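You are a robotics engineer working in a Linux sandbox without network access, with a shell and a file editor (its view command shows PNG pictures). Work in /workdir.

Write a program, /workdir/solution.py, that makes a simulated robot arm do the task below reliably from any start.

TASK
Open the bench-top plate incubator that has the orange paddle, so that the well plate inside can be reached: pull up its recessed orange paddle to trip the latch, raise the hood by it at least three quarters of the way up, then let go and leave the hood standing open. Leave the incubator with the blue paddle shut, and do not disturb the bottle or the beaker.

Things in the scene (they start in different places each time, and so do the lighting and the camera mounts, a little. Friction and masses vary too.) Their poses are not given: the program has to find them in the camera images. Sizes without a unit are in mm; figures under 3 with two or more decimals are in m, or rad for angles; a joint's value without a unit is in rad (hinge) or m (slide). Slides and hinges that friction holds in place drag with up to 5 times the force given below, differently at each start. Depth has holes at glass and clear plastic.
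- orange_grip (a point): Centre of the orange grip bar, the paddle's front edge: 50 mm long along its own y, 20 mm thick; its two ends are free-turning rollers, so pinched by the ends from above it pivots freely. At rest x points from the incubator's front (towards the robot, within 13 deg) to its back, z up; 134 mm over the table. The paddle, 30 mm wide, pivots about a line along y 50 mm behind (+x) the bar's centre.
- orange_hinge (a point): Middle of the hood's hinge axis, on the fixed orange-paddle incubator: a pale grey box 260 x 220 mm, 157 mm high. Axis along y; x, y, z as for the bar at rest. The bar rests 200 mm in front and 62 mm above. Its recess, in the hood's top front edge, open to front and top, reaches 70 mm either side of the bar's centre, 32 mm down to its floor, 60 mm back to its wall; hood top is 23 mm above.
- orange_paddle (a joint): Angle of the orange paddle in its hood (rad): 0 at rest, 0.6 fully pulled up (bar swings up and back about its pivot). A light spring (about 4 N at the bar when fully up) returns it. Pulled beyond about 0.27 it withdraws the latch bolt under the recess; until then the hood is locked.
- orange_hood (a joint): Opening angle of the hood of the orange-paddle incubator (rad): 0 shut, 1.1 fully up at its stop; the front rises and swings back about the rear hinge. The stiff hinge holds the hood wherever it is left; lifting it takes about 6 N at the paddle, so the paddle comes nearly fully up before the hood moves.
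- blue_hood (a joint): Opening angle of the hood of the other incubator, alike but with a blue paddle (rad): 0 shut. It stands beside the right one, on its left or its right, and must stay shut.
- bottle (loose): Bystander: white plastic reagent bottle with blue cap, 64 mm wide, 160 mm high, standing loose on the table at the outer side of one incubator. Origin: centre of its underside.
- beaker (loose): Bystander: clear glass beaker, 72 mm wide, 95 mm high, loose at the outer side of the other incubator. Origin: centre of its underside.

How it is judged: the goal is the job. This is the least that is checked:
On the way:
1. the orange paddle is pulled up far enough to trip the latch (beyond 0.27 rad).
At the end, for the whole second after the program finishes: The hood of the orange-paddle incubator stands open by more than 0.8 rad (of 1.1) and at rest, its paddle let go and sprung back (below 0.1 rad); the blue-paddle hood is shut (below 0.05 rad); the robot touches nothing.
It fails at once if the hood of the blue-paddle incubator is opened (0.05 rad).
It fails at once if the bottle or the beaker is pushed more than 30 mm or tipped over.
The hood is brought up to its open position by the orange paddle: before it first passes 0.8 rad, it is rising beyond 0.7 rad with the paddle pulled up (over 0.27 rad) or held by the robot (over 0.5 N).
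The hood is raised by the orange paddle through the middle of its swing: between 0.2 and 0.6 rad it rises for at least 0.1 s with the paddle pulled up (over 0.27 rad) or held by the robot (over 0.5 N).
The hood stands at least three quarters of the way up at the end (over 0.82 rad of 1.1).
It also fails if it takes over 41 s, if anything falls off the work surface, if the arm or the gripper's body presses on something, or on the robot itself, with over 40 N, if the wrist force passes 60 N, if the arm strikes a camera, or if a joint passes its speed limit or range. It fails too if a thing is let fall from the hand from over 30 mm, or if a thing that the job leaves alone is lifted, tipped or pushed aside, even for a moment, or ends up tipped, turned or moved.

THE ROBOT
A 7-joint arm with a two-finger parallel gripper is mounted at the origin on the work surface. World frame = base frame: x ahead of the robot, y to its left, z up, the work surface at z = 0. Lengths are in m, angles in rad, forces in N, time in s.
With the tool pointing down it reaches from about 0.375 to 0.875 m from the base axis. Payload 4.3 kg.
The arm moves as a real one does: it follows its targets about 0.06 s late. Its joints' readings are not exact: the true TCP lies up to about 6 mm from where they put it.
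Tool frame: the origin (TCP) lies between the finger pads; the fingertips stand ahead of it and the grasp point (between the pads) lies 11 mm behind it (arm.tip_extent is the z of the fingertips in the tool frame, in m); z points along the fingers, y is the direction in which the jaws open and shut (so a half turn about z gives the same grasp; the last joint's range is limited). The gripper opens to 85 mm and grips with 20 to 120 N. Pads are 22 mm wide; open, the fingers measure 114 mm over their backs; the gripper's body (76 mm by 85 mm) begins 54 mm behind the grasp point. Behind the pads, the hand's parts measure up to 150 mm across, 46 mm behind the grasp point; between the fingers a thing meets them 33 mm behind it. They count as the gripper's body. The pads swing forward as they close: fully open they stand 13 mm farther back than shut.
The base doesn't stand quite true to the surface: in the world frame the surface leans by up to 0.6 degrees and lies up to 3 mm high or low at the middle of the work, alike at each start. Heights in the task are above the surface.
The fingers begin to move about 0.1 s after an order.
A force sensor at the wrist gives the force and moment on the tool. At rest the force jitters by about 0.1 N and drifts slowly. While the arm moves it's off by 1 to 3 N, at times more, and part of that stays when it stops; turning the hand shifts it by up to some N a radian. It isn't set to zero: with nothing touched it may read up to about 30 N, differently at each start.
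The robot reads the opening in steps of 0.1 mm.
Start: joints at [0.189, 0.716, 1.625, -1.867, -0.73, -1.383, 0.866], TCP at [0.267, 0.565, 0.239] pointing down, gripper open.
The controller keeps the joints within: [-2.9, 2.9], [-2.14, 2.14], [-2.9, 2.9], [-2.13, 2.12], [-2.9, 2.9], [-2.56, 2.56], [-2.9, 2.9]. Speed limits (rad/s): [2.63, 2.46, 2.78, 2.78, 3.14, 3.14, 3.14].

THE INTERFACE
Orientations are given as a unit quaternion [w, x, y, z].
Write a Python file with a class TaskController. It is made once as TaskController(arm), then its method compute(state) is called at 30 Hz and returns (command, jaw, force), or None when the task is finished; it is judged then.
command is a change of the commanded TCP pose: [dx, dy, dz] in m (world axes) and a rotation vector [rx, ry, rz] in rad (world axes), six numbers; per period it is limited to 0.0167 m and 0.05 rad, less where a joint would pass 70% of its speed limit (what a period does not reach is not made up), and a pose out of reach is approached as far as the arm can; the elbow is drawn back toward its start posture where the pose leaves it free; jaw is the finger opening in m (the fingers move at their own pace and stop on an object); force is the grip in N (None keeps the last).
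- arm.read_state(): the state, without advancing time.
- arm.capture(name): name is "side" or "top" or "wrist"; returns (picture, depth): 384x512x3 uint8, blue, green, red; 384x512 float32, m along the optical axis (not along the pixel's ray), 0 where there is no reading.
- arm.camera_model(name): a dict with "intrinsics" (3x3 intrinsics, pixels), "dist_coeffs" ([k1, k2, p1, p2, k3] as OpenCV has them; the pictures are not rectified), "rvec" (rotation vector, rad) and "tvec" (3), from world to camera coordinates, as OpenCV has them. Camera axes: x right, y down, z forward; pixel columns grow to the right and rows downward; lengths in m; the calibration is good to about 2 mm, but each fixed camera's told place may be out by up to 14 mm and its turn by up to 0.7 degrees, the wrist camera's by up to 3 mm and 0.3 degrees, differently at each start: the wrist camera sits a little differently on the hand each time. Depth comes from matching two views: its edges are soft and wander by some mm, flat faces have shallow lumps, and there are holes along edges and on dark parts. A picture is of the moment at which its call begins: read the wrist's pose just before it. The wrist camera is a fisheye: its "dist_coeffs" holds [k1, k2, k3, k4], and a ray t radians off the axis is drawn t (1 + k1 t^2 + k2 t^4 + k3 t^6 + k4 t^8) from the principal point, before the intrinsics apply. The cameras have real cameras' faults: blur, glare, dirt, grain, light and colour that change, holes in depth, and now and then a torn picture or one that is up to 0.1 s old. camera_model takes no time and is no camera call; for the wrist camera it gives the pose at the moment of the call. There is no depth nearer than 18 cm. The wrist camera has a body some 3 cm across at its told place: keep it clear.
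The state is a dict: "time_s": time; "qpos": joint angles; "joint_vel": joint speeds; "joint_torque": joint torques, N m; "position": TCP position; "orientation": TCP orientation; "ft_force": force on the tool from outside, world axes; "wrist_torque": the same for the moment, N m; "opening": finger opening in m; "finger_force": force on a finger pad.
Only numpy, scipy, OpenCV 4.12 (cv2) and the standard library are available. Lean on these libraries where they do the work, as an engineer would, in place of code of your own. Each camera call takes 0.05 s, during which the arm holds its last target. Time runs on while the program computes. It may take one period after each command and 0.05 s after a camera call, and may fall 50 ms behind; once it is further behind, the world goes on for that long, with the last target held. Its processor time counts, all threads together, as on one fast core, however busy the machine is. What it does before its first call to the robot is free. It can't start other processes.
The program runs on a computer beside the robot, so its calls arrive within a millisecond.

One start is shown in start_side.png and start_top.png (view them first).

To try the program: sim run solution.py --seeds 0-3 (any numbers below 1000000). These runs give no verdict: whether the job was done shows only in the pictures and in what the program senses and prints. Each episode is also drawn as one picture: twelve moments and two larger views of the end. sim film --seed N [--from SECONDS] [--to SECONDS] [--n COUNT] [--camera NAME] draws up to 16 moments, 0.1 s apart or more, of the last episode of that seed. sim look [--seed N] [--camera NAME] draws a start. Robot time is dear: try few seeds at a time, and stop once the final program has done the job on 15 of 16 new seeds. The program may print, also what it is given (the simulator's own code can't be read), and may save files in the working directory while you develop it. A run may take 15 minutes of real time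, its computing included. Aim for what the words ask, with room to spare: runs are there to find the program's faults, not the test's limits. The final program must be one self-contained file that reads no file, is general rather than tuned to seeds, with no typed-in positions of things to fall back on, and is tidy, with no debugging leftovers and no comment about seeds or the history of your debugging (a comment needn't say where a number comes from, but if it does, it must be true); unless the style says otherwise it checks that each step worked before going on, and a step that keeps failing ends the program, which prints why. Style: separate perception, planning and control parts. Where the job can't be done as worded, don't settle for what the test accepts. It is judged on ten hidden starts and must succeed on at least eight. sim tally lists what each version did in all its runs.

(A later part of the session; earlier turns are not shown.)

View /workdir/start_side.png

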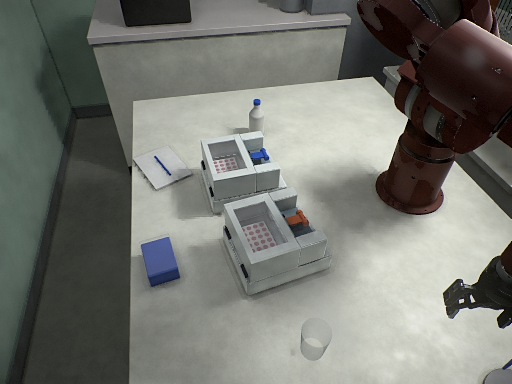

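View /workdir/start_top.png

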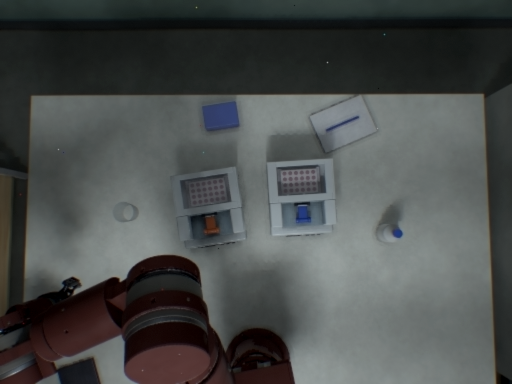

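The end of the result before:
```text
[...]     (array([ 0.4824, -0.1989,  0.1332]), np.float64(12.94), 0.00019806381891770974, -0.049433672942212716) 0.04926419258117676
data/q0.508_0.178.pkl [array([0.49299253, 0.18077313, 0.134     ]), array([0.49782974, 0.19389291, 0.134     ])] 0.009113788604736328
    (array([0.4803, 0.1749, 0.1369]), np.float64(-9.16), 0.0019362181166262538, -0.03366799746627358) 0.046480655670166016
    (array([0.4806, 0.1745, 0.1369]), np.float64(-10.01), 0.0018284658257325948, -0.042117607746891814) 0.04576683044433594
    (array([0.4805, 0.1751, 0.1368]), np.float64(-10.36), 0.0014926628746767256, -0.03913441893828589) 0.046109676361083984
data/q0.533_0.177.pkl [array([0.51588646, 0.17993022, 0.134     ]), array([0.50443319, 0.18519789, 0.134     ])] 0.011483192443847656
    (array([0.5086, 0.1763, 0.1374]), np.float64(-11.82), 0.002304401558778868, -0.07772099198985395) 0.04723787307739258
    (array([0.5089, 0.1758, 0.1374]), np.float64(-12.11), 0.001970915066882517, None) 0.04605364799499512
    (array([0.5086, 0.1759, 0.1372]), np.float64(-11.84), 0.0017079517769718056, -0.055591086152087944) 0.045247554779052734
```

```bash
cd /workdir; cat > plot.py <<'E'
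import pickle,sys,numpy as np,itertools
np.set_printoptions(suppress=True,precision=1,linewidth=170)
for f in sys.argv[2:]:
    L=pickle.load(open(f,'rb'))['log'];print(f)
    for l in L[::int(sys.argv[1])]:
        print('%5.1f %-22s'%(l['time_s'],l['ph']),l['position']*1000,(l['position']-l['target'])*1000,'F',l['f'],'op %.1f ff %.0f'%(l['opening']*1000,l['finger_force']),np.array2string(l['qpos'][:4],precision=2))
E
cat solution.py hook.py > dev.py; sim run dev.py --seeds 0-1; python3 plot.py 10 $(ls -t data/r_* | head -2)
```

```text
seed 0: ran (21.92 s)
  peaks (forces smoothed over 0.04 s; joint_speed as a share of its limit): {'wrist_N': 19.74, 'joint_speed': 0.32}
  printed:
    inc [0.5094 0.1757 0.1376] -12.12 3.2833
    inspect (1.0155533518703188, -0.03630562134726142)
    The hood stands open at 1.02 rad; the paddle is back at rest.
    data/r_0.5094_0.1757.pkl
seed 1: ran (23.08 s)
  peaks (forces smoothed over 0.04 s; joint_speed as a share of its limit): {'wrist_N': 39.52, 'joint_speed': 0.47}
  printed:
    inc [ 0.4818 -0.1991  0.1336] 12.49 4.85
    inspect (1.0269546625773844, -0.03499062580178544)
    The hood stands open at 1.03 rad; the paddle is back at rest.
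    data/r_0.4818_-0.1991.pkl
seed 0 drawn, picture: /workdir/pics/film_10_0.png
seed 1 drawn, picture: /workdir/pics/film_10_1.png
2 run
data/r_0.4818_-0.1991.pkl
  0.0 survey/travel          [266.6 565.1 238.9] [-0.2  0.1 -0.1] F [0. 0. 0.] op 85.4 ff 0 [ 0.19  0.72  1.62 -1.87]
  0.4 survey/travel          [275.9 558.5 243.8] [-10.8   7.5  -5.6] F [-0.6  0.4 -0.2] op 72.0 ff 0 [ 0.16  0.7   1.63 -1.87]
  0.8 survey/travel          [321.9 524.9 265.6] [-17.2  13.8  -6. ] F [-0.4  0.8 -0.7] op 72.0 ff 0 [ 0.05  0.66  1.66 -1.86]
  1.1 survey/travel          [384.5 471.9 286.5] [-14.9  14.8  -3. ] F [-1.8 -0.2 -0.1] op 72.0 ff 0 [-0.11  0.62  1.69 -1.85]
  1.4 survey/travel          [441.1 412.6 298.4] [-13.5  16.6  -1.3] F [ 0.9  0.8 -1.3] op 72.0 ff 0 [-0.27  0.6   1.71 -1.84]
  1.8 survey/travel          [490.8 346.5 304.7] [-11.2  18.4   0. ] F [-2.5 -0.   0.2] op 72.0 ff 0 [-0.42  0.58  1.72 -1.84]
  2.1 survey/travel          [532.3 273.9 308.8] [-6.7 20.   2.9] F [-1.9 -0.3 -0.3] op 72.0 ff 0 [-0.57  0.57  1.73 -1.84]
  2.4 survey/travel          [560.9 195.3 308.6] [-3.1 20.3  4.2] F [-2.9 -1.8 -0. ] op 72.0 ff 0 [-0.72  0.56  1.73 -1.86]
  2.8 survey/travel          [575.4 113.6 305.4] [ 0.9 20.8  4.9] F [-3.4 -0.5  0.7] op 72.0 ff 0 [-0.88  0.55  1.75 -1.88]
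  3.1 survey/travel          [574.2  30.9 299.4] [ 5.4 20.5  5.8] F [-3.1 -0.9 -0.4] op 72.0 ff 0 [-1.05  0.53  1.77 -1.92]
  3.4 survey/travel          [555.5 -49.4 290.3] [10.3 18.9  6.8] F [-3.  -0.8  0.7] op 72.0 ff 0 [-1.23  0.51  1.81 -1.99]
  3.8 survey/travel          [ 518.9 -122.2  277.1] [13.5 13.7  7.3] F [-3.6 -0.1 -0.4] op 72.0 ff 0 [-1.44  0.47  1.86 -2.07]
  4.1 survey/travel          [ 482.6 -164.4  264.3] [6.  3.4 4.1] F [-4.8 -0.2 -0.6] op 72.0 ff 0 [-1.53  0.28  1.71 -2.12]
  4.4 arrive/wait            [ 472.7 -174.   262.2] [ 0.1 -2.6  3.2] F [-4.5 -0.5  0.2] op 72.0 ff 0 [-1.47  0.21  1.56 -2.12]
  4.9 take_bar/travel        [ 472.6 -171.1  259. ] [-0.2  1.   1.8] F [-4.5 -0.3  0.1] op 72.0 ff 0 [-1.46  0.22  1.56 -2.12]
  5.2 take_bar/travel        [ 474.9 -178.9  241.6] [-1.2  2.7 13.3] F [-4.3  0.3 -0.9] op 72.0 ff 0 [-1.33  0.24  1.37 -2.12]
  5.6 take_bar/travel        [ 478.9 -189.1  203.3] [-1.1  4.7 11.7] F [-3.3 -0.2 -0.3] op 72.0 ff 0 [-1.15  0.32  1.14 -2.12]
  5.9 arrive/wait            [ 481.3 -198.   176.1] [-0.6  1.1  0.5] F [-4.  -0.4 -0.7] op 72.0 ff 0 [-1.08  0.37  1.04 -2.12]
  6.2 take_bar/zero_force    [ 482.1 -197.6  175.6] [0.2 1.5 0. ] F [-3.8 -0.2  0.1] op 72.0 ff 0 [-1.08  0.38  1.04 -2.12]
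  6.6 take_bar/travel        [ 483.1 -199.1  175.6] [ 1.2 -0.   6.9] F [0.1 0.1 0.6] op 72.0 ff 0 [-1.08  0.38  1.03 -2.12]
  6.9 take_bar/travel        [ 481.2 -199.5  156.7] [-0.6 -0.5  4.5] F [-0.4  0.2 -0.3] op 72.0 ff 0 [-1.    0.4   0.93 -2.12]
  7.2 take_bar/travel        [ 482.  -199.   140.7] [0.1 0.  5. ] F [ 0.2 -0.4 -0.1] op 72.0 ff 0 [-0.95  0.43  0.85 -2.12]
  7.6 take_bar/travel        [ 481.5 -198.6  123.7] [-0.3  0.4  2.9] F [ 0.1 -0.1  0.1] op 72.0 ff 0 [-0.89  0.46  0.78 -2.12]
  7.9 arrive/wait            [ 481.4 -197.7  119.4] [-0.5  1.3 -1.2] F [ 0.2 -0.4  0.2] op 72.0 ff 0 [-0.88  0.47  0.77 -2.12]
  8.2 take_bar/pinch         [ 481.9 -198.6  120.8] [0.  0.5 0.2] F [-0.2  0.  -0.1] op 72.0 ff 0 [-0.88  0.46  0.77 -2.12]
  8.6 take_bar/pinch         [ 481.8 -199.   120.9] [-0.1  0.1  0.3] F [-0.1  0.  -0.1] op 63.4 ff 0 [-0.88  0.46  0.77 -2.12]
  8.9 take_bar/pinch         [ 482.  -198.8  120.9] [0.2 0.4 0.3] F [  1.5 -13.5   3.3] op 53.8 ff 7 [-0.88  0.46  0.77 -2.12]
  9.2 take_bar/pinch         [ 482.1 -200.5  121.3] [-0.6  0.4  0.7] F [  5.4 -12.6   7. ] op 49.8 ff 20 [-0.89  0.46  0.77 -2.12]
  9.6 take_bar/pinch         [ 482.1 -200.9  121.5] [-0.9  0.7  0.9] F [ 2.8 -3.8  7.8] op 49.1 ff 55 [-0.89  0.46  0.77 -2.12]
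  9.9 take_bar/pinch         [ 482.2 -201.   121.6] [-0.9  0.8  1. ] F [ 0.8 -2.7  9.3] op 48.7 ff 83 [-0.89  0.46  0.77 -2.12]
 10.2 raise_hood/pull        [ 482.2 -201.1  122. ] [-1.1  0.7 -1.8] F [3.  0.4 2.1] op 48.7 ff 82 [-0.89  0.46  0.78 -2.12]
 10.6 raise_hood/pull        [ 482.8 -201.2  129.5] [-1.7  0.4 -2.3] F [-6.1  3.9 -2.1] op 48.6 ff 83 [-0.9   0.45  0.79 -2.11]
 10.9 raise_hood/pull        [ 484.6 -200.8  137.8] [-2.   0.1 -2. ] F [-4.7  1.2 -2. ] op 48.7 ff 83 [-0.9   0.44  0.8  -2.1 ]
 11.2 raise_hood/pull        [ 487.6 -200.2  145.4] [-2.2 -0.2 -1.4] F [-5.4 -0.5 -1.8] op 48.7 ff 83 [-0.9   0.43  0.81 -2.09]
 11.6 raise_hood/pull        [ 490.  -199.8  149.5] [-1.1 -0.   0.3] F [-5.5 -1.  -1.8] op 48.7 ff 83 [-0.91  0.43  0.81 -2.08]
 11.9 raise_hood/pull        [ 491.  -199.5  151.4] [-1.6 -0.1 -1.5] F [-5.8 -2.7 -5.3] op 48.6 ff 83 [-0.91  0.43  0.81 -2.08]
 12.2 raise_hood/pull        [ 494.9 -198.8  159.3] [-2.5 -0.3 -3. ] F [-5.  -2.8 -5.6] op 48.6 ff 83 [-0.91  0.42  0.82 -2.06]
 12.6 raise_hood/pull        [ 501.4 -197.6  171. ] [-2.5 -0.5 -2.8] F [-5.3 -3.2 -4.9] op 48.6 ff 83 [-0.91  0.41  0.83 -2.03]
 12.9 raise_hood/pull        [ 508.5 -196.3  182.2] [-2.7 -0.6 -2.6] F [-4.6 -3.5 -4.6] op 48.6 ff 83 [-0.91  0.4   0.85 -2.01]
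 13.2 raise_hood/pull        [ 516.3 -195.1  192.8] [-3.  -1.2 -2.5] F [-5.   3.  -5.2] op 48.6 ff 83 [-0.91  0.4   0.86 -1.98]
 13.6 raise_hood/pull        [ 524.7 -193.   203. ] [-3.1 -0.9 -2.3] F [ -6.5 -13.7  -2. ] op 48.6 ff 84 [-0.91  0.4   0.87 -1.95]
 13.9 raise_hood/pull        [ 535.2 -190.9  214.2] [-2.3  0.2 -0.3] F [  4.7 -15.8 -12. ] op 48.6 ff 84 [-0.92  0.4   0.91 -1.92]
 14.2 raise_hood/pull        [ 545.1 -189.3  223.1] [-2.7  0.4  0.3] F [ -1.5 -10.7  -5.9] op 48.6 ff 85 [-0.95  0.41  0.95 -1.9 ]
 14.6 raise_hood/pull        [ 555.3 -187.5  231.3] [-3.1  0.5  0.5] F [-3.  -8.3 -5.5] op 48.6 ff 85 [-0.97  0.42  1.01 -1.87]
 14.9 raise_hood/pull        [ 565.9 -185.6  238.7] [-3.5  0.5  0.6] F [-3.8 -7.7 -4. ] op 48.6 ff 85 [-1.    0.44  1.08 -1.85]
 15.2 raise_hood/pull        [ 577.  -183.6  245.5] [-3.7  0.5  0.7] F [-4.1 -7.5 -3.9] op 48.6 ff 85 [-1.03  0.46  1.14 -1.83]
 15.6 raise_hood/pull        [ 588.5 -181.4  251.6] [-3.9  0.5  0.9] F [-4.7 -7.5 -2.9] op 48.6 ff 85 [-1.05  0.49  1.21 -1.8 ]
 15.9 raise_hood/pull        [ 600.4 -179.2  256.9] [-4.1  0.5  1.1] F [-4.4 -7.1 -2. ] op 48.6 ff 86 [-1.06  0.52  1.26 -1.78]
 16.2 raise_hood/pull        [ 612.6 -177.   261.6] [-4.3  0.4  1.3] F [-4.7 -5.5 -2.2] op 48.6 ff 86 [-1.07  0.56  1.31 -1.75]
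 16.6 raise_hood/pull        [ 624.  -175.4  265.1] [-5.3 -1.1  1.3] F [-7.5  8.4 -2.2] op 48.6 ff 86 [-1.06  0.59  1.35 -1.71]
 16.9 raise_hood/pull        [ 636.5 -172.8  268.2] [-5.4 -1.8  1.6] F [-5.9  3.8 -1.4] op 48.6 ff 86 [-1.05  0.62  1.37 -1.68]
 17.2 raise_hood/pull        [ 648.4 -170.4  270.3] [-3.7 -1.9  2.1] F [-5.9  0.8  0.6] op 48.6 ff 86 [-1.04  0.66  1.39 -1.65]
 17.6 raise_hood/pull        [ 654.1 -169.2  271.1] [-1.9 -1.6  2.4] F [-4.7 -3.4  0.1] op 48.6 ff 86 [-1.04  0.68  1.41 -1.63]
 17.9 raise_hood/pull        [ 656.2 -168.6  272.3] [2.6 0.4 4.1] F [ -1.3  -7.9 -19.8] op 48.6 ff 85 [-1.04  0.68  1.43 -1.63]
 18.2 raise_hood/pull        [ 648.5 -170.3  270.4] [3.4 0.7 2.6] F [-9.5 -2.8 32.1] op 48.6 ff 94 [-1.07  0.68  1.46 -1.66]
 18.6 raise_hood/pull        [ 639.4 -172.3  267.5] [3.5 0.3 2.5] F [  2.9   6.1 -12.6] op 48.6 ff 89 [-1.1   0.68  1.48 -1.69]
 18.9 raise_hood/pull        [ 632.7 -173.4  264.9] [2.1 0.1 2.4] F [2.  1.4 9.3] op 48.6 ff 91 [-1.12  0.67  1.5  -1.72]
 19.2 withdraw/unload        [ 631.  -173.5  264.9] [0.6 0.2 2.9] F [ 4.  -3.3 -8.5] op 48.6 ff 89 [-1.13  0.68  1.51 -1.73]
 19.6 withdraw/release       [ 631.8 -173.4  264.9] [1.7 0.7 2.5] F [-1.6 -4.5  1. ] op 48.6 ff 91 [-1.13  0.68  1.52 -1.73]
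 19.9 withdraw/travel        [ 630.6 -173.2  263.2] [ 0.4  0.9 -1.2] F [-0.  -0.3 -0.4] op 72.0 ff 0 [-1.13  0.69  1.53 -1.73]
 20.2 withdraw/travel        [ 628.  -173.5  281.4] [ -2.2   0.6 -14.4] F [ 0.1  0.7 -0.7] op 72.0 ff 0 [-1.14  0.68  1.55 -1.71]
 20.6 withdraw/travel        [ 630.1 -174.   325.8] [-0.1  0.1 -9.5] F [-0.5 -0.9 -0.4] op 72.0 ff 0 [-1.16  0.64  1.59 -1.64]
 20.9 withdraw/travel        [ 630.2 -173.9  364.7] [  0.1   0.2 -10.2] F [-0.6 -0.8 -0.8] op 72.0 ff 0 [-1.16  0.61  1.62 -1.56]
 21.2 withdraw/travel        [ 630.3 -176.3  399.5] [ 0.2 -2.2 -0.6] F [-0.3 -0.3 -0.2] op 72.0 ff 0 [-1.16  0.59  1.64 -1.49]
 21.6 withdraw/wait          [ 630.7 -174.4  402.4] [ 0.6 -0.3  1.9] F [-0.2 -0.  -0.2] op 72.0 ff 0 [-1.16  0.59  1.64 -1.49]
data/r_0.5094_0.1757.pkl
  0.0 survey/travel          [266.6 565.  238.9] [-0.1  0.1 -0.1] F [0. 0. 0.] op 85.4 ff 0 [ 0.19  0.72  1.62 -1.87]
  0.4 survey/travel          [273.1 557.9 246.4] [-9.6  7.  -8.6] F [-0.5 -0.1 -0. ] op 72.0 ff 0 [ 0.16  0.7   1.63 -1.87]
  0.8 survey/travel          [313.5 525.1 279. ] [-16.7  14.3  -7.3] F [-1.  -0.3  1.4] op 72.0 ff 0 [ 0.05  0.63  1.67 -1.85]
  1.1 survey/travel          [375.7 472.1 302.6] [-15.4  15.1  -0.6] F [ 2.1 -0.7 -0.1] op 72.0 ff 0 [-0.12  0.57  1.68 -1.84]
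  1.4 survey/travel          [432.6 413.4 309.9] [-14.2  17.9   4.4] F [ 3.3 -2.1 -0.5] op 72.0 ff 0 [-0.26  0.54  1.68 -1.84]
  1.8 survey/travel          [481.9 347.2 307. ] [-8.3 22.2  8.4] F [ 3.5 -0.6 -0.7] op 72.0 ff 0 [-0.41  0.52  1.67 -1.85]
  2.1 survey/travel          [512.6 271.2 293.5] [-1.8 23.7 11.1] F [ 4.3 -3.1  0.9] op 72.0 ff 0 [-0.57  0.48  1.66 -1.91]
  2.4 survey/travel          [520.4 203.  273.2] [ 3.3 10.   8.9] F [ 5.2 -4.4 -0.7] op 72.0 ff 0 [-0.7   0.44  1.65 -2.  ]
  2.8 arrive/wait            [515.9 179.6 259.8] [-0.  -0.3  0.8] F [ 5.  -4.5 -0.5] op 72.0 ff 0 [-0.75  0.42  1.63 -2.04]
  3.2 run/survey             [516.1 180.  259.7] [0.2 0.  0.7] F [ 4.8 -4.6 -0.1] op 72.0 ff 0 [-0.75  0.42  1.63 -2.04]
  3.6 take_bar/travel        [516.  180.4 249.7] [ 1.8  1.7 12.5] F [ 5.  -4.7  0.4] op 72.0 ff 0 [-0.73  0.43  1.61 -2.06]
  3.9 take_bar/travel        [510.6 177.5 207.6] [-0.3  0.8 10.1] F [ 5.4 -5.4 -0.6] op 72.0 ff 0 [-0.64  0.45  1.47 -2.11]
  4.2 arrive/wait            [507.5 173.4 177.1] [-1.9 -2.3 -2.5] F [ 5.2 -6.4 -0.4] op 72.0 ff 0 [-0.49  0.44  1.24 -2.12]
  4.6 take_bar/zero_force    [508.6 178.2 179.7] [-0.8  2.5  0.1] F [ 5.2 -6.  -0.1] op 72.0 ff 0 [-0.5   0.44  1.26 -2.12]
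  4.9 take_bar/travel        [509.7 173.9 178.7] [ 0.3 -1.8  5.9] F [ 0.1 -0.1  0.4] op 72.0 ff 0 [-0.5   0.44  1.24 -2.12]
  5.2 take_bar/travel        [510.  174.6 161.6] [ 0.6 -1.1  5.4] F [ 0.  -0.7  0.2] op 72.0 ff 0 [-0.42  0.45  1.14 -2.12]
  5.6 take_bar/travel        [510.  176.  144.7] [0.6 0.2 5. ] F [-0.2  0.   0.2] op 72.0 ff 0 [-0.36  0.47  1.05 -2.12]
  5.9 take_bar/travel        [509.3 176.  127.9] [-0.1  0.2  3.1] F [ 0.3 -0.1  0.3] op 72.0 ff 0 [-0.3   0.5   0.97 -2.12]
  6.2 arrive/wait            [508.6 177.  123.8] [-0.8  1.3 -0.8] F [-0.1  0.1 -0.1] op 72.0 ff 0 [-0.29  0.5   0.96 -2.12]
  6.6 take_bar/pinch         [509.5 176.2 124.6] [0.1 0.5 0. ] F [-0.  -0.2  0.1] op 72.0 ff 0 [-0.29  0.5   0.96 -2.12]
  6.9 take_bar/pinch         [509.7 175.9 124.9] [0.3 0.2 0.3] F [-0.  0. -0.] op 63.4 ff 0 [-0.29  0.5   0.96 -2.12]
  7.2 take_bar/pinch         [509.7 176.3 125. ] [0.3 0.6 0.4] F [-0.   0.1 -0. ] op 53.6 ff 0 [-0.29  0.5   0.96 -2.12]
  7.6 take_bar/pinch         [509.7 177.2 125.2] [0.1 0.9 0.6] F [6.  6.6 4.8] op 49.7 ff 22 [-0.29  0.5   0.96 -2.12]
  7.9 take_bar/pinch         [509.7 177.3 125.2] [-0.4  0.4  0.6] F [5.7 6.8 7.2] op 49.1 ff 55 [-0.29  0.5   0.96 -2.12]
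  8.2 take_bar/pinch         [509.7 177.2 125.2] [-0.8 -0.1  0.6] F [5.5 6.7 9.3] op 48.6 ff 83 [-0.29  0.5   0.96 -2.12]
  8.6 raise_hood/pull        [509.7 177.4 125.6] [-1.5 -0.4 -2.3] F [10.2  3.4  3.6] op 48.6 ff 82 [-0.29  0.5   0.96 -2.12]
  8.9 raise_hood/pull        [510.1 177.3 132.1] [-2.9 -0.3 -3.6] F [ 4.6  1.9 -2.6] op 48.6 ff 83 [-0.3   0.49  0.97 -2.11]
  9.2 raise_hood/pull        [512.1 176.9 140.6] [-3.1 -0.3 -3. ] F [-11.1   1.3   0.3] op 48.6 ff 83 [-0.31  0.48  0.98 -2.1 ]
  9.6 raise_hood/pull        [515.  176.1 148.4] [-3.2 -0.4 -2.4] F [-8.1  1.  -0.3] op 48.6 ff 83 [-0.32  0.47  0.99 -2.09]
  9.9 raise_hood/pull        [517.3 175.6 152.6] [-1.9 -0.6 -0.8] F [-6.5  0.4 -1. ] op 48.6 ff 83 [-0.32  0.47  1.   -2.08]
 10.2 raise_hood/pull        [518.7 175.4 155. ] [-2.1 -0.4 -2. ] F [-7.9 -1.9 -4.6] op 48.6 ff 83 [-0.32  0.46  1.   -2.07]
 10.6 raise_hood/pull        [522.5 174.4 163. ] [-2.8 -0.2 -3.4] F [-5.5 -1.9 -5.2] op 48.6 ff 83 [-0.33  0.46  1.01 -2.05]
 10.9 raise_hood/pull        [529.  172.9 174.8] [-2.9 -0.1 -3.2] F [-5.8 -2.1 -4.8] op 48.6 ff 83 [-0.35  0.45  1.02 -2.03]
 11.2 raise_hood/pull        [536.1 171.2 185.9] [-3.1 -0.1 -3.1] F [-6.2 -1.6 -4.5] op 48.6 ff 83 [-0.36  0.44  1.03 -2.  ]
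 11.6 raise_hood/pull        [543.9 169.4 196.6] [-3.3  0.1 -2.9] F [-6.3 -1.3 -4.3] op 48.6 ff 83 [-0.37  0.44  1.04 -1.97]
 11.9 raise_hood/pull        [553.1 167.3 207.8] [-2.8  0.1 -1.5] F [  1.1  -5.2 -10.2] op 48.6 ff 84 [-0.39  0.44  1.06 -1.94]
 12.2 raise_hood/pull        [561.9 165.3 217.1] [-3.9  0.6 -0.8] F [  1.   -5.2 -11.8] op 48.6 ff 85 [-0.41  0.45  1.09 -1.91]
 12.6 raise_hood/pull        [571.3 163.  225.7] [-4.4  1.  -0.8] F [-4.1 -4.4 -6.5] op 48.6 ff 85 [-0.44  0.46  1.13 -1.88]
 12.9 raise_hood/pull        [581.4 160.7 233.8] [-4.6  1.2 -0.6] F [-5.5 -4.  -4.7] op 48.6 ff 86 [-0.48  0.48  1.18 -1.86]
 13.2 raise_hood/pull        [592.1 158.2 241.4] [-4.8  1.3 -0.4] F [-5.8 -2.9 -3.7] op 48.6 ff 86 [-0.51  0.5   1.24 -1.83]
 13.6 raise_hood/pull        [603.1 155.7 248.3] [-5.   1.4 -0.2] F [-6.2 -2.5 -2.7] op 48.6 ff 86 [-0.54  0.53  1.29 -1.8 ]
 13.9 raise_hood/pull        [614.6 153.1 254.5] [-5.   1.5  0. ] F [-6.5 -2.4 -2.4] op 48.6 ff 86 [-0.56  0.56  1.33 -1.77]
 14.2 raise_hood/pull        [626.5 150.3 259.9] [-5.1  1.5  0.3] F [-5.9 -2.1 -2.2] op 48.6 ff 86 [-0.57  0.59  1.36 -1.74]
 14.6 raise_hood/pull        [638.6 147.6 264.6] [-5.2  1.6  0.6] F [-5.8 -1.9 -2.1] op 48.6 ff 86 [-0.57  0.63  1.39 -1.7 ]
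 14.9 raise_hood/pull        [651.2 144.7 268.5] [-5.1  1.5  0.9] F [-5.4 -0.  -1.6] op 48.6 ff 86 [-0.57  0.66  1.41 -1.66]
 15.2 raise_hood/pull        [665.1 141.1 271.8] [-4.1  0.2  1.5] F [-2.  12.4 -3.4] op 48.6 ff 86 [-0.57  0.69  1.42 -1.62]
 15.6 raise_hood/pull        [677.1 138.6 273.8] [-2.5 -0.7  1.9] F [-3.6  7.3  0.6] op 48.6 ff 86 [-0.57  0.72  1.43 -1.58]
 15.9 raise_hood/pull        [682.8 137.4 274.5] [-0.8 -1.5  2.1] F [-3.8  5.6 -0.7] op 48.6 ff 86 [-0.56  0.73  1.44 -1.56]
 16.2 raise_hood/pull        [683.3 138.  275.2] [ 2.4 -1.1  3. ] F [ -6.7 -13.9 -12.2] op 48.6 ff 85 [-0.56  0.74  1.45 -1.56]
 16.6 raise_hood/pull        [677.3 138.8 274.6] [ 5.  -1.6  2.8] F [-3.5 -1.1  2.2] op 48.6 ff 87 [-0.58  0.73  1.47 -1.58]
 16.9 raise_hood/pull        [666.8 141.2 271.9] [ 3.8 -1.1  2.4] F [-4.  -1.9  4.5] op 48.6 ff 87 [-0.59  0.72  1.48 -1.62]
 17.2 raise_hood/pull        [658.9 143.  268.2] [ 1.1 -0.4  1. ] F [ 2.  -1.8  0.3] op 48.6 ff 87 [-0.61  0.72  1.5  -1.66]
 17.6 withdraw/unload        [657.2 143.5 268.1] [-0.3  0.4  1.4] F [  7.   -6.7 -15.4] op 48.6 ff 85 [-0.61  0.72  1.51 -1.66]
 17.9 withdraw/unload        [657.3 143.8 267.8] [-0.2  1.5  1.7] F [ -6.1 -12.6   2.8] op 48.6 ff 87 [-0.61  0.72  1.51 -1.66]
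 18.2 withdraw/unload        [657.3 143.6 267.9] [-0.   1.9  1.9] F [-2.2 -7.9 -2.3] op 48.6 ff 87 [-0.62  0.72  1.52 -1.67]
 18.6 withdraw/release       [657.3 143.9 267.9] [0.1 2.5 1.9] F [-0.1 -0.4  0. ] op 56.8 ff 0 [-0.62  0.72  1.52 -1.67]
 18.9 withdraw/travel        [655.7 141.1 268.9] [ -1.6  -0.4 -10.9] F [ 0.4 -0.1 -0.6] op 72.0 ff 0 [-0.62  0.73  1.53 -1.67]
 19.2 withdraw/travel        [658.2 141.9 310.3] [ 1.   0.5 -8.8] F [-1.  -0.1  0.5] op 72.0 ff 0 [-0.63  0.69  1.56 -1.6 ]
 19.6 withdraw/travel        [657.2 141.2 348.2] [ -0.   -0.2 -10.5] F [ 0.6  0.1 -0.3] op 72.0 ff 0 [-0.63  0.66  1.59 -1.53]
 19.9 withdraw/travel        [657.9 138.7 388.1] [ 0.6 -2.8 -8. ] F [-0.1 -0.8  0.4] op 72.0 ff 0 [-0.63  0.64  1.61 -1.45]
 20.2 withdraw/wait          [657.8 142.1 405.6] [0.5 0.7 1.7] F [ 0. -0. -0.] op 72.0 ff 0 [-0.62  0.63  1.61 -1.41]
```

View /workdir/pics/film_10_1.png

```bash
cd /workdir; python3 plot.py 1 data/r_0.4818_-0.1991.pkl | awk '$1>17.3 && $1<19.7'
```

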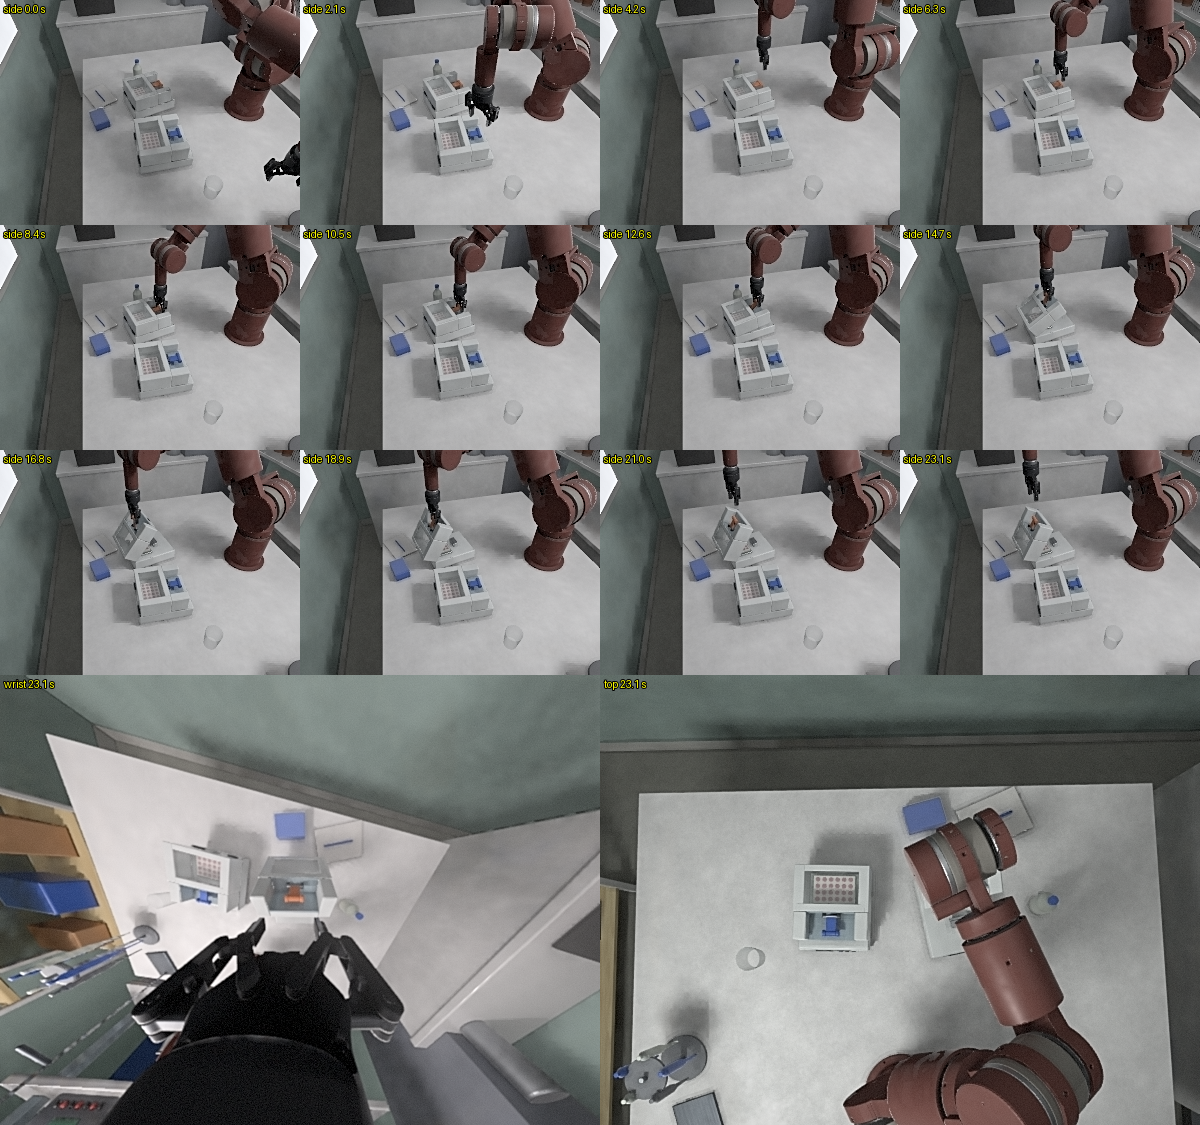

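```text
 17.4 raise_hood/pull        [ 650.8 -169.9  270.7] [-3.2 -1.8  2.2] F [-5.5  0.  -0.1] op 48.6 ff 86 [-1.04  0.66  1.4  -1.64]
 17.4 raise_hood/pull        [ 651.4 -169.8  270.8] [-3.  -1.8  2.3] F [-5.5 -0.  -0.3] op 48.6 ff 86 [-1.04  0.67  1.4  -1.64]
 17.4 raise_hood/pull        [ 652.1 -169.7  270.9] [-2.8 -1.8  2.3] F [-5.5 -0.1 -0. ] op 48.6 ff 86 [-1.04  0.67  1.4  -1.64]
 17.4 raise_hood/pull        [ 652.6 -169.6  270.9] [-2.7 -1.8  2.3] F [-5.4  0.1  0.5] op 48.6 ff 86 [-1.04  0.67  1.4  -1.63]
 17.5 raise_hood/pull        [ 653.  -169.5  271. ] [-2.5 -1.7  2.3] F [-5.2  0.   0.1] op 48.6 ff 86 [-1.03  0.67  1.41 -1.63]
 17.5 raise_hood/pull        [ 653.4 -169.4  271. ] [-2.3 -1.7  2.4] F [-5.2 -0.2  0.1] op 48.6 ff 86 [-1.04  0.67  1.41 -1.63]
 17.6 raise_hood/pull        [ 653.8 -169.3  271.1] [-2.1 -1.6  2.4] F [-5.  -1.5 -0. ] op 48.6 ff 86 [-1.04  0.67  1.41 -1.63]
 17.6 raise_hood/pull        [ 654.1 -169.2  271.1] [-1.9 -1.6  2.4] F [-4.7 -3.4  0.1] op 48.6 ff 86 [-1.04  0.68  1.41 -1.63]
 17.6 raise_hood/pull        [ 654.4 -169.   271.2] [-1.6 -1.3  2.5] F [-4.4 -5.3 -0.2] op 48.6 ff 86 [-1.04  0.68  1.41 -1.63]
 17.6 raise_hood/pull        [ 654.7 -168.9  271.2] [-1.4 -1.2  2.5] F [-4.  -7.9 -0.4] op 48.6 ff 86 [-1.04  0.68  1.41 -1.63]
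 17.7 raise_hood/pull        [ 654.9 -168.7  271.2] [-1.1 -0.9  2.5] F [ -3.5 -10.6  -0.5] op 48.6 ff 86 [-1.04  0.68  1.42 -1.63]
 17.7 raise_hood/pull        [ 655.1 -168.6  271.3] [-0.7 -0.6  2.6] F [ -2.3 -13.5  -2.4] op 48.6 ff 86 [-1.04  0.68  1.42 -1.63]
 17.8 raise_hood/pull        [ 655.3 -168.4  271.4] [-0.3 -0.3  2.7] F [ -1.6 -15.4  -5.8] op 48.6 ff 85 [-1.04  0.68  1.42 -1.63]
 17.8 raise_hood/pull        [ 655.5 -168.4  271.5] [ 0.2 -0.2  2.9] F [ -1.5 -14.9  -8.3] op 48.6 ff 85 [-1.04  0.68  1.42 -1.63]
 17.8 raise_hood/pull        [ 655.7 -168.5  271.7] [ 0.7 -0.   3.1] F [ -1.7 -13.5  -8.8] op 48.6 ff 85 [-1.04  0.68  1.42 -1.63]
 17.9 raise_hood/pull        [ 655.9 -168.5  271.8] [1.3 0.2 3.4] F [ -1.6 -12.  -11.1] op 48.6 ff 85 [-1.04  0.68  1.42 -1.63]
 17.9 raise_hood/pull        [ 656.  -168.5  272. ] [1.9 0.3 3.7] F [ -1.5 -10.2 -14. ] op 48.6 ff 85 [-1.04  0.68  1.43 -1.63]
 17.9 raise_hood/pull        [ 656.2 -168.6  272.3] [2.6 0.4 4.1] F [ -1.3  -7.9 -19.8] op 48.6 ff 85 [-1.04  0.68  1.43 -1.63]
 17.9 raise_hood/pull        [ 656.3 -168.7  272.5] [3.2 0.5 4.5] F [ -1.   -5.4 -25.8] op 48.6 ff 86 [-1.04  0.68  1.43 -1.63]
 18.0 raise_hood/pull        [ 656.1 -168.8  272.6] [3.7 0.6 4.8] F [ -0.9  -4.  -28.9] op 48.6 ff 87 [-1.04  0.68  1.43 -1.63]
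 18.0 raise_hood/pull        [ 655.6 -168.8  272.5] [3.9 0.7 5. ] F [ -0.8  -3.8 -24.8] op 48.6 ff 87 [-1.05  0.68  1.44 -1.63]
 18.1 raise_hood/pull        [ 654.8 -168.9  272.3] [3.9 0.8 4.9] F [ -0.9  -4.3 -15.2] op 48.6 ff 88 [-1.05  0.68  1.44 -1.64]
 18.1 raise_hood/pull        [ 653.9 -169.2  272. ] [3.9 0.7 4.7] F [-2.2 -3.1 -2.2] op 48.6 ff 90 [-1.05  0.68  1.44 -1.64]
 18.1 raise_hood/pull        [ 652.9 -169.5  271.6] [3.8 0.6 4.3] F [-4.3 -1.3 13.3] op 48.6 ff 91 [-1.05  0.68  1.44 -1.64]
 18.1 raise_hood/pull        [ 651.9 -169.7  271.2] [3.8 0.6 3.8] F [-7.  -0.9 27.6] op 48.6 ff 93 [-1.06  0.68  1.45 -1.65]
 18.2 raise_hood/pull        [ 650.8 -169.9  270.9] [3.6 0.7 3.3] F [-9.1 -3.1 38.6] op 48.6 ff 94 [-1.06  0.68  1.45 -1.65]
 18.2 raise_hood/pull        [ 649.6 -170.   270.6] [3.5 0.8 2.9] F [-10.4  -5.4  43.1] op 48.6 ff 95 [-1.06  0.68  1.45 -1.65]
 18.2 raise_hood/pull        [ 648.5 -170.3  270.4] [3.4 0.7 2.6] F [-9.5 -2.8 32.1] op 48.6 ff 94 [-1.07  0.68  1.46 -1.66]
 18.3 raise_hood/pull        [ 647.4 -170.7  270.3] [3.3 0.5 2.6] F [-7.   3.8 12.5] op 48.6 ff 92 [-1.07  0.68  1.46 -1.66]
 18.3 raise_hood/pull        [ 646.5 -171.1  270.1] [3.3 0.3 2.6] F [-5.6  8.7  4.9] op 48.6 ff 91 [-1.07  0.68  1.46 -1.66]
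 18.4 raise_hood/pull        [ 645.8 -171.2  269.9] [3.6 0.2 2.5] F [-5.3 10.4  3.2] op 48.6 ff 91 [-1.07  0.68  1.46 -1.67]
 18.4 raise_hood/pull        [ 645.  -171.3  269.6] [3.7 0.3 2.5] F [-4.8  8.3  2.8] op 48.6 ff 91 [-1.08  0.68  1.47 -1.67]
 18.4 raise_hood/pull        [ 644.1 -171.4  269.3] [3.7 0.3 2.5] F [-3.4  6.1  0. ] op 48.6 ff 90 [-1.08  0.68  1.47 -1.67]
 18.4 raise_hood/pull        [ 643.  -171.6  269. ] [3.6 0.3 2.4] F [-1.8  6.3 -4.6] op 48.6 ff 90 [-1.08  0.68  1.47 -1.68]
 18.5 raise_hood/pull        [ 642.  -171.8  268.7] [3.5 0.3 2.5] F [ 0.1  6.5 -8.8] op 48.6 ff 89 [-1.09  0.68  1.47 -1.68]
 18.5 raise_hood/pull        [ 641.1 -172.   268.3] [3.5 0.3 2.5] F [  1.6   6.5 -11. ] op 48.6 ff 89 [-1.09  0.68  1.47 -1.69]
 18.6 raise_hood/pull        [ 640.2 -172.1  267.9] [3.5 0.3 2.5] F [  2.3   6.  -11.7] op 48.6 ff 89 [-1.09  0.68  1.48 -1.69]
 18.6 raise_hood/pull        [ 639.4 -172.3  267.5] [3.5 0.3 2.5] F [  2.9   6.1 -12.6] op 48.6 ff 89 [-1.1   0.68  1.48 -1.69]
 18.6 raise_hood/pull        [ 638.5 -172.4  267.1] [3.4 0.2 2.5] F [  3.9   6.3 -13. ] op 48.6 ff 89 [-1.1   0.68  1.48 -1.7 ]
 18.6 raise_hood/pull        [ 637.7 -172.6  266.6] [3.3 0.2 2.5] F [  4.4   6.1 -13.6] op 48.6 ff 89 [-1.1   0.68  1.48 -1.7 ]
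 18.7 raise_hood/pull        [ 636.9 -172.7  266.2] [3.1 0.2 2.4] F [ 5.4  5.2 -8.2] op 48.6 ff 89 [-1.1   0.68  1.48 -1.7 ]
 18.7 raise_hood/pull        [ 636.2 -172.8  265.8] [3.  0.2 2.4] F [3.4 3.9 1.4] op 48.6 ff 90 [-1.11  0.68  1.49 -1.71]
 18.8 raise_hood/pull        [ 635.4 -173.   265.5] [2.8 0.2 2.3] F [2.3 3.5 7.4] op 48.6 ff 91 [-1.11  0.68  1.49 -1.71]
 18.8 raise_hood/pull        [ 634.8 -173.1  265.4] [2.7 0.1 2.4] F [1.4 3.8 8.9] op 48.6 ff 91 [-1.11  0.68  1.49 -1.71]
 18.8 raise_hood/pull        [ 634.2 -173.2  265.2] [2.5 0.1 2.4] F [1.8 3.3 8.7] op 48.6 ff 91 [-1.11  0.68  1.49 -1.71]
 18.9 raise_hood/pull        [ 633.6 -173.3  265.1] [2.4 0.1 2.4] F [2.2 3.2 8.7] op 48.6 ff 91 [-1.11  0.68  1.49 -1.72]
 18.9 raise_hood/pull        [ 633.2 -173.3  265. ] [2.3 0.1 2.4] F [2.1 2.2 9. ] op 48.6 ff 91 [-1.12  0.68  1.5  -1.72]
 18.9 raise_hood/pull        [ 632.7 -173.4  264.9] [2.1 0.1 2.4] F [2.  1.4 9.3] op 48.6 ff 91 [-1.12  0.67  1.5  -1.72]
 18.9 raise_hood/pull        [ 632.3 -173.5  264.8] [1.9 0.  2.4] F [2.3 1.  9. ] op 48.6 ff 91 [-1.12  0.67  1.5  -1.72]
 19.0 raise_hood/pull        [ 631.8 -173.6  264.7] [ 1.6 -0.   2.3] F [2.3 0.8 7.7] op 48.6 ff 91 [-1.12  0.67  1.5  -1.72]
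 19.0 raise_hood/pull        [ 631.5 -173.6  264.7] [ 1.3 -0.   2.3] F [ 3.2 -0.1  5.2] op 48.6 ff 91 [-1.12  0.67  1.5  -1.72]
 19.1 raise_hood/pull        [ 631.3 -173.6  264.7] [1.1 0.  2.3] F [ 4.2 -1.1  1.8] op 48.6 ff 91 [-1.12  0.68  1.5  -1.72]
 19.1 withdraw/unload        [ 631.  -173.5  264.7] [0.9 0.1 2.4] F [ 5.4 -2.7 -1.7] op 48.6 ff 90 [-1.12  0.68  1.5  -1.73]
 19.1 withdraw/unload        [ 630.8 -173.5  264.7] [0.6 0.1 2.4] F [ 6.2 -4.4 -4.5] op 48.6 ff 90 [-1.12  0.68  1.5  -1.73]
 19.1 withdraw/unload        [ 630.7 -173.5  264.7] [0.4 0.2 2.5] F [ 7.1 -5.8 -6.9] op 48.6 ff 89 [-1.12  0.68  1.51 -1.73]
 19.2 withdraw/unload        [ 630.7 -173.5  264.8] [0.4 0.2 2.7] F [  7.4  -4.6 -10.1] op 48.6 ff 89 [-1.13  0.68  1.51 -1.73]
 19.2 withdraw/unload        [ 630.8 -173.6  264.9] [0.5 0.2 2.8] F [  6.   -3.1 -11.5] op 48.6 ff 89 [-1.13  0.68  1.51 -1.73]
 19.2 withdraw/unload        [ 631.  -173.5  264.9] [0.6 0.2 2.9] F [ 4.  -3.3 -8.5] op 48.6 ff 89 [-1.13  0.68  1.51 -1.73]
 19.3 withdraw/unload        [ 631.2 -173.5  264.9] [0.8 0.3 3. ] F [ 0.8 -4.5 -3.1] op 48.6 ff 89 [-1.13  0.68  1.51 -1.73]
 19.3 withdraw/unload        [ 631.5 -173.4  264.9] [1.1 0.4 2.9] F [-3.3 -5.5  4.2] op 48.6 ff 90 [-1.13  0.68  1.51 -1.73]
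 19.4 withdraw/unload        [ 631.7 -173.4  264.9] [1.4 0.4 2.8] F [-7.7 -5.4 11.4] op 48.6 ff 91 [-1.13  0.68  1.51 -1.73]
 19.4 withdraw/unload        [ 631.9 -173.4  264.8] [1.7 0.5 2.7] F [-6.7 -5.   9.9] op 48.6 ff 91 [-1.13  0.68  1.51 -1.73]
 19.4 withdraw/unload        [ 631.9 -173.4  264.8] [1.7 0.5 2.6] F [-6.6 -4.9  9.7] op 48.6 ff 91 [-1.13  0.68  1.51 -1.73]
 19.4 withdraw/unload        [ 631.8 -173.4  264.8] [1.6 0.6 2.4] F [-5.1 -5.3  8.5] op 48.6 ff 91 [-1.13  0.68  1.51 -1.73]
 19.5 withdraw/unload        [ 631.8 -173.4  264.8] [1.6 0.7 2.4] F [-3.1 -5.6  6.3] op 48.6 ff 91 [-1.13  0.68  1.52 -1.73]
 19.5 withdraw/unload        [ 631.8 -173.4  264.8] [1.6 0.7 2.4] F [-2.5 -5.5  4.5] op 48.6 ff 91 [-1.13  0.68  1.52 -1.73]
 19.6 withdraw/unload        [ 631.8 -173.4  264.8] [1.7 0.7 2.4] F [-2.3 -5.   2.5] op 48.6 ff 91 [-1.13  0.68  1.52 -1.73]
 19.6 withdraw/release       [ 631.8 -173.4  264.9] [1.7 0.7 2.5] F [-1.6 -4.5  1. ] op 48.6 ff 91 [-1.13  0.68  1.52 -1.73]
 19.6 withdraw/release       [ 631.8 -173.4  264.9] [1.7 0.7 2.5] F [-1.1 -4.1 -0. ] op 48.6 ff 90 [-1.13  0.68  1.52 -1.73]
 19.6 withdraw/release       [ 631.8 -173.4  264.9] [1.6 0.7 2.5] F [-0.6 -3.7  0.4] op 48.6 ff 90 [-1.13  0.68  1.52 -1.73]
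```

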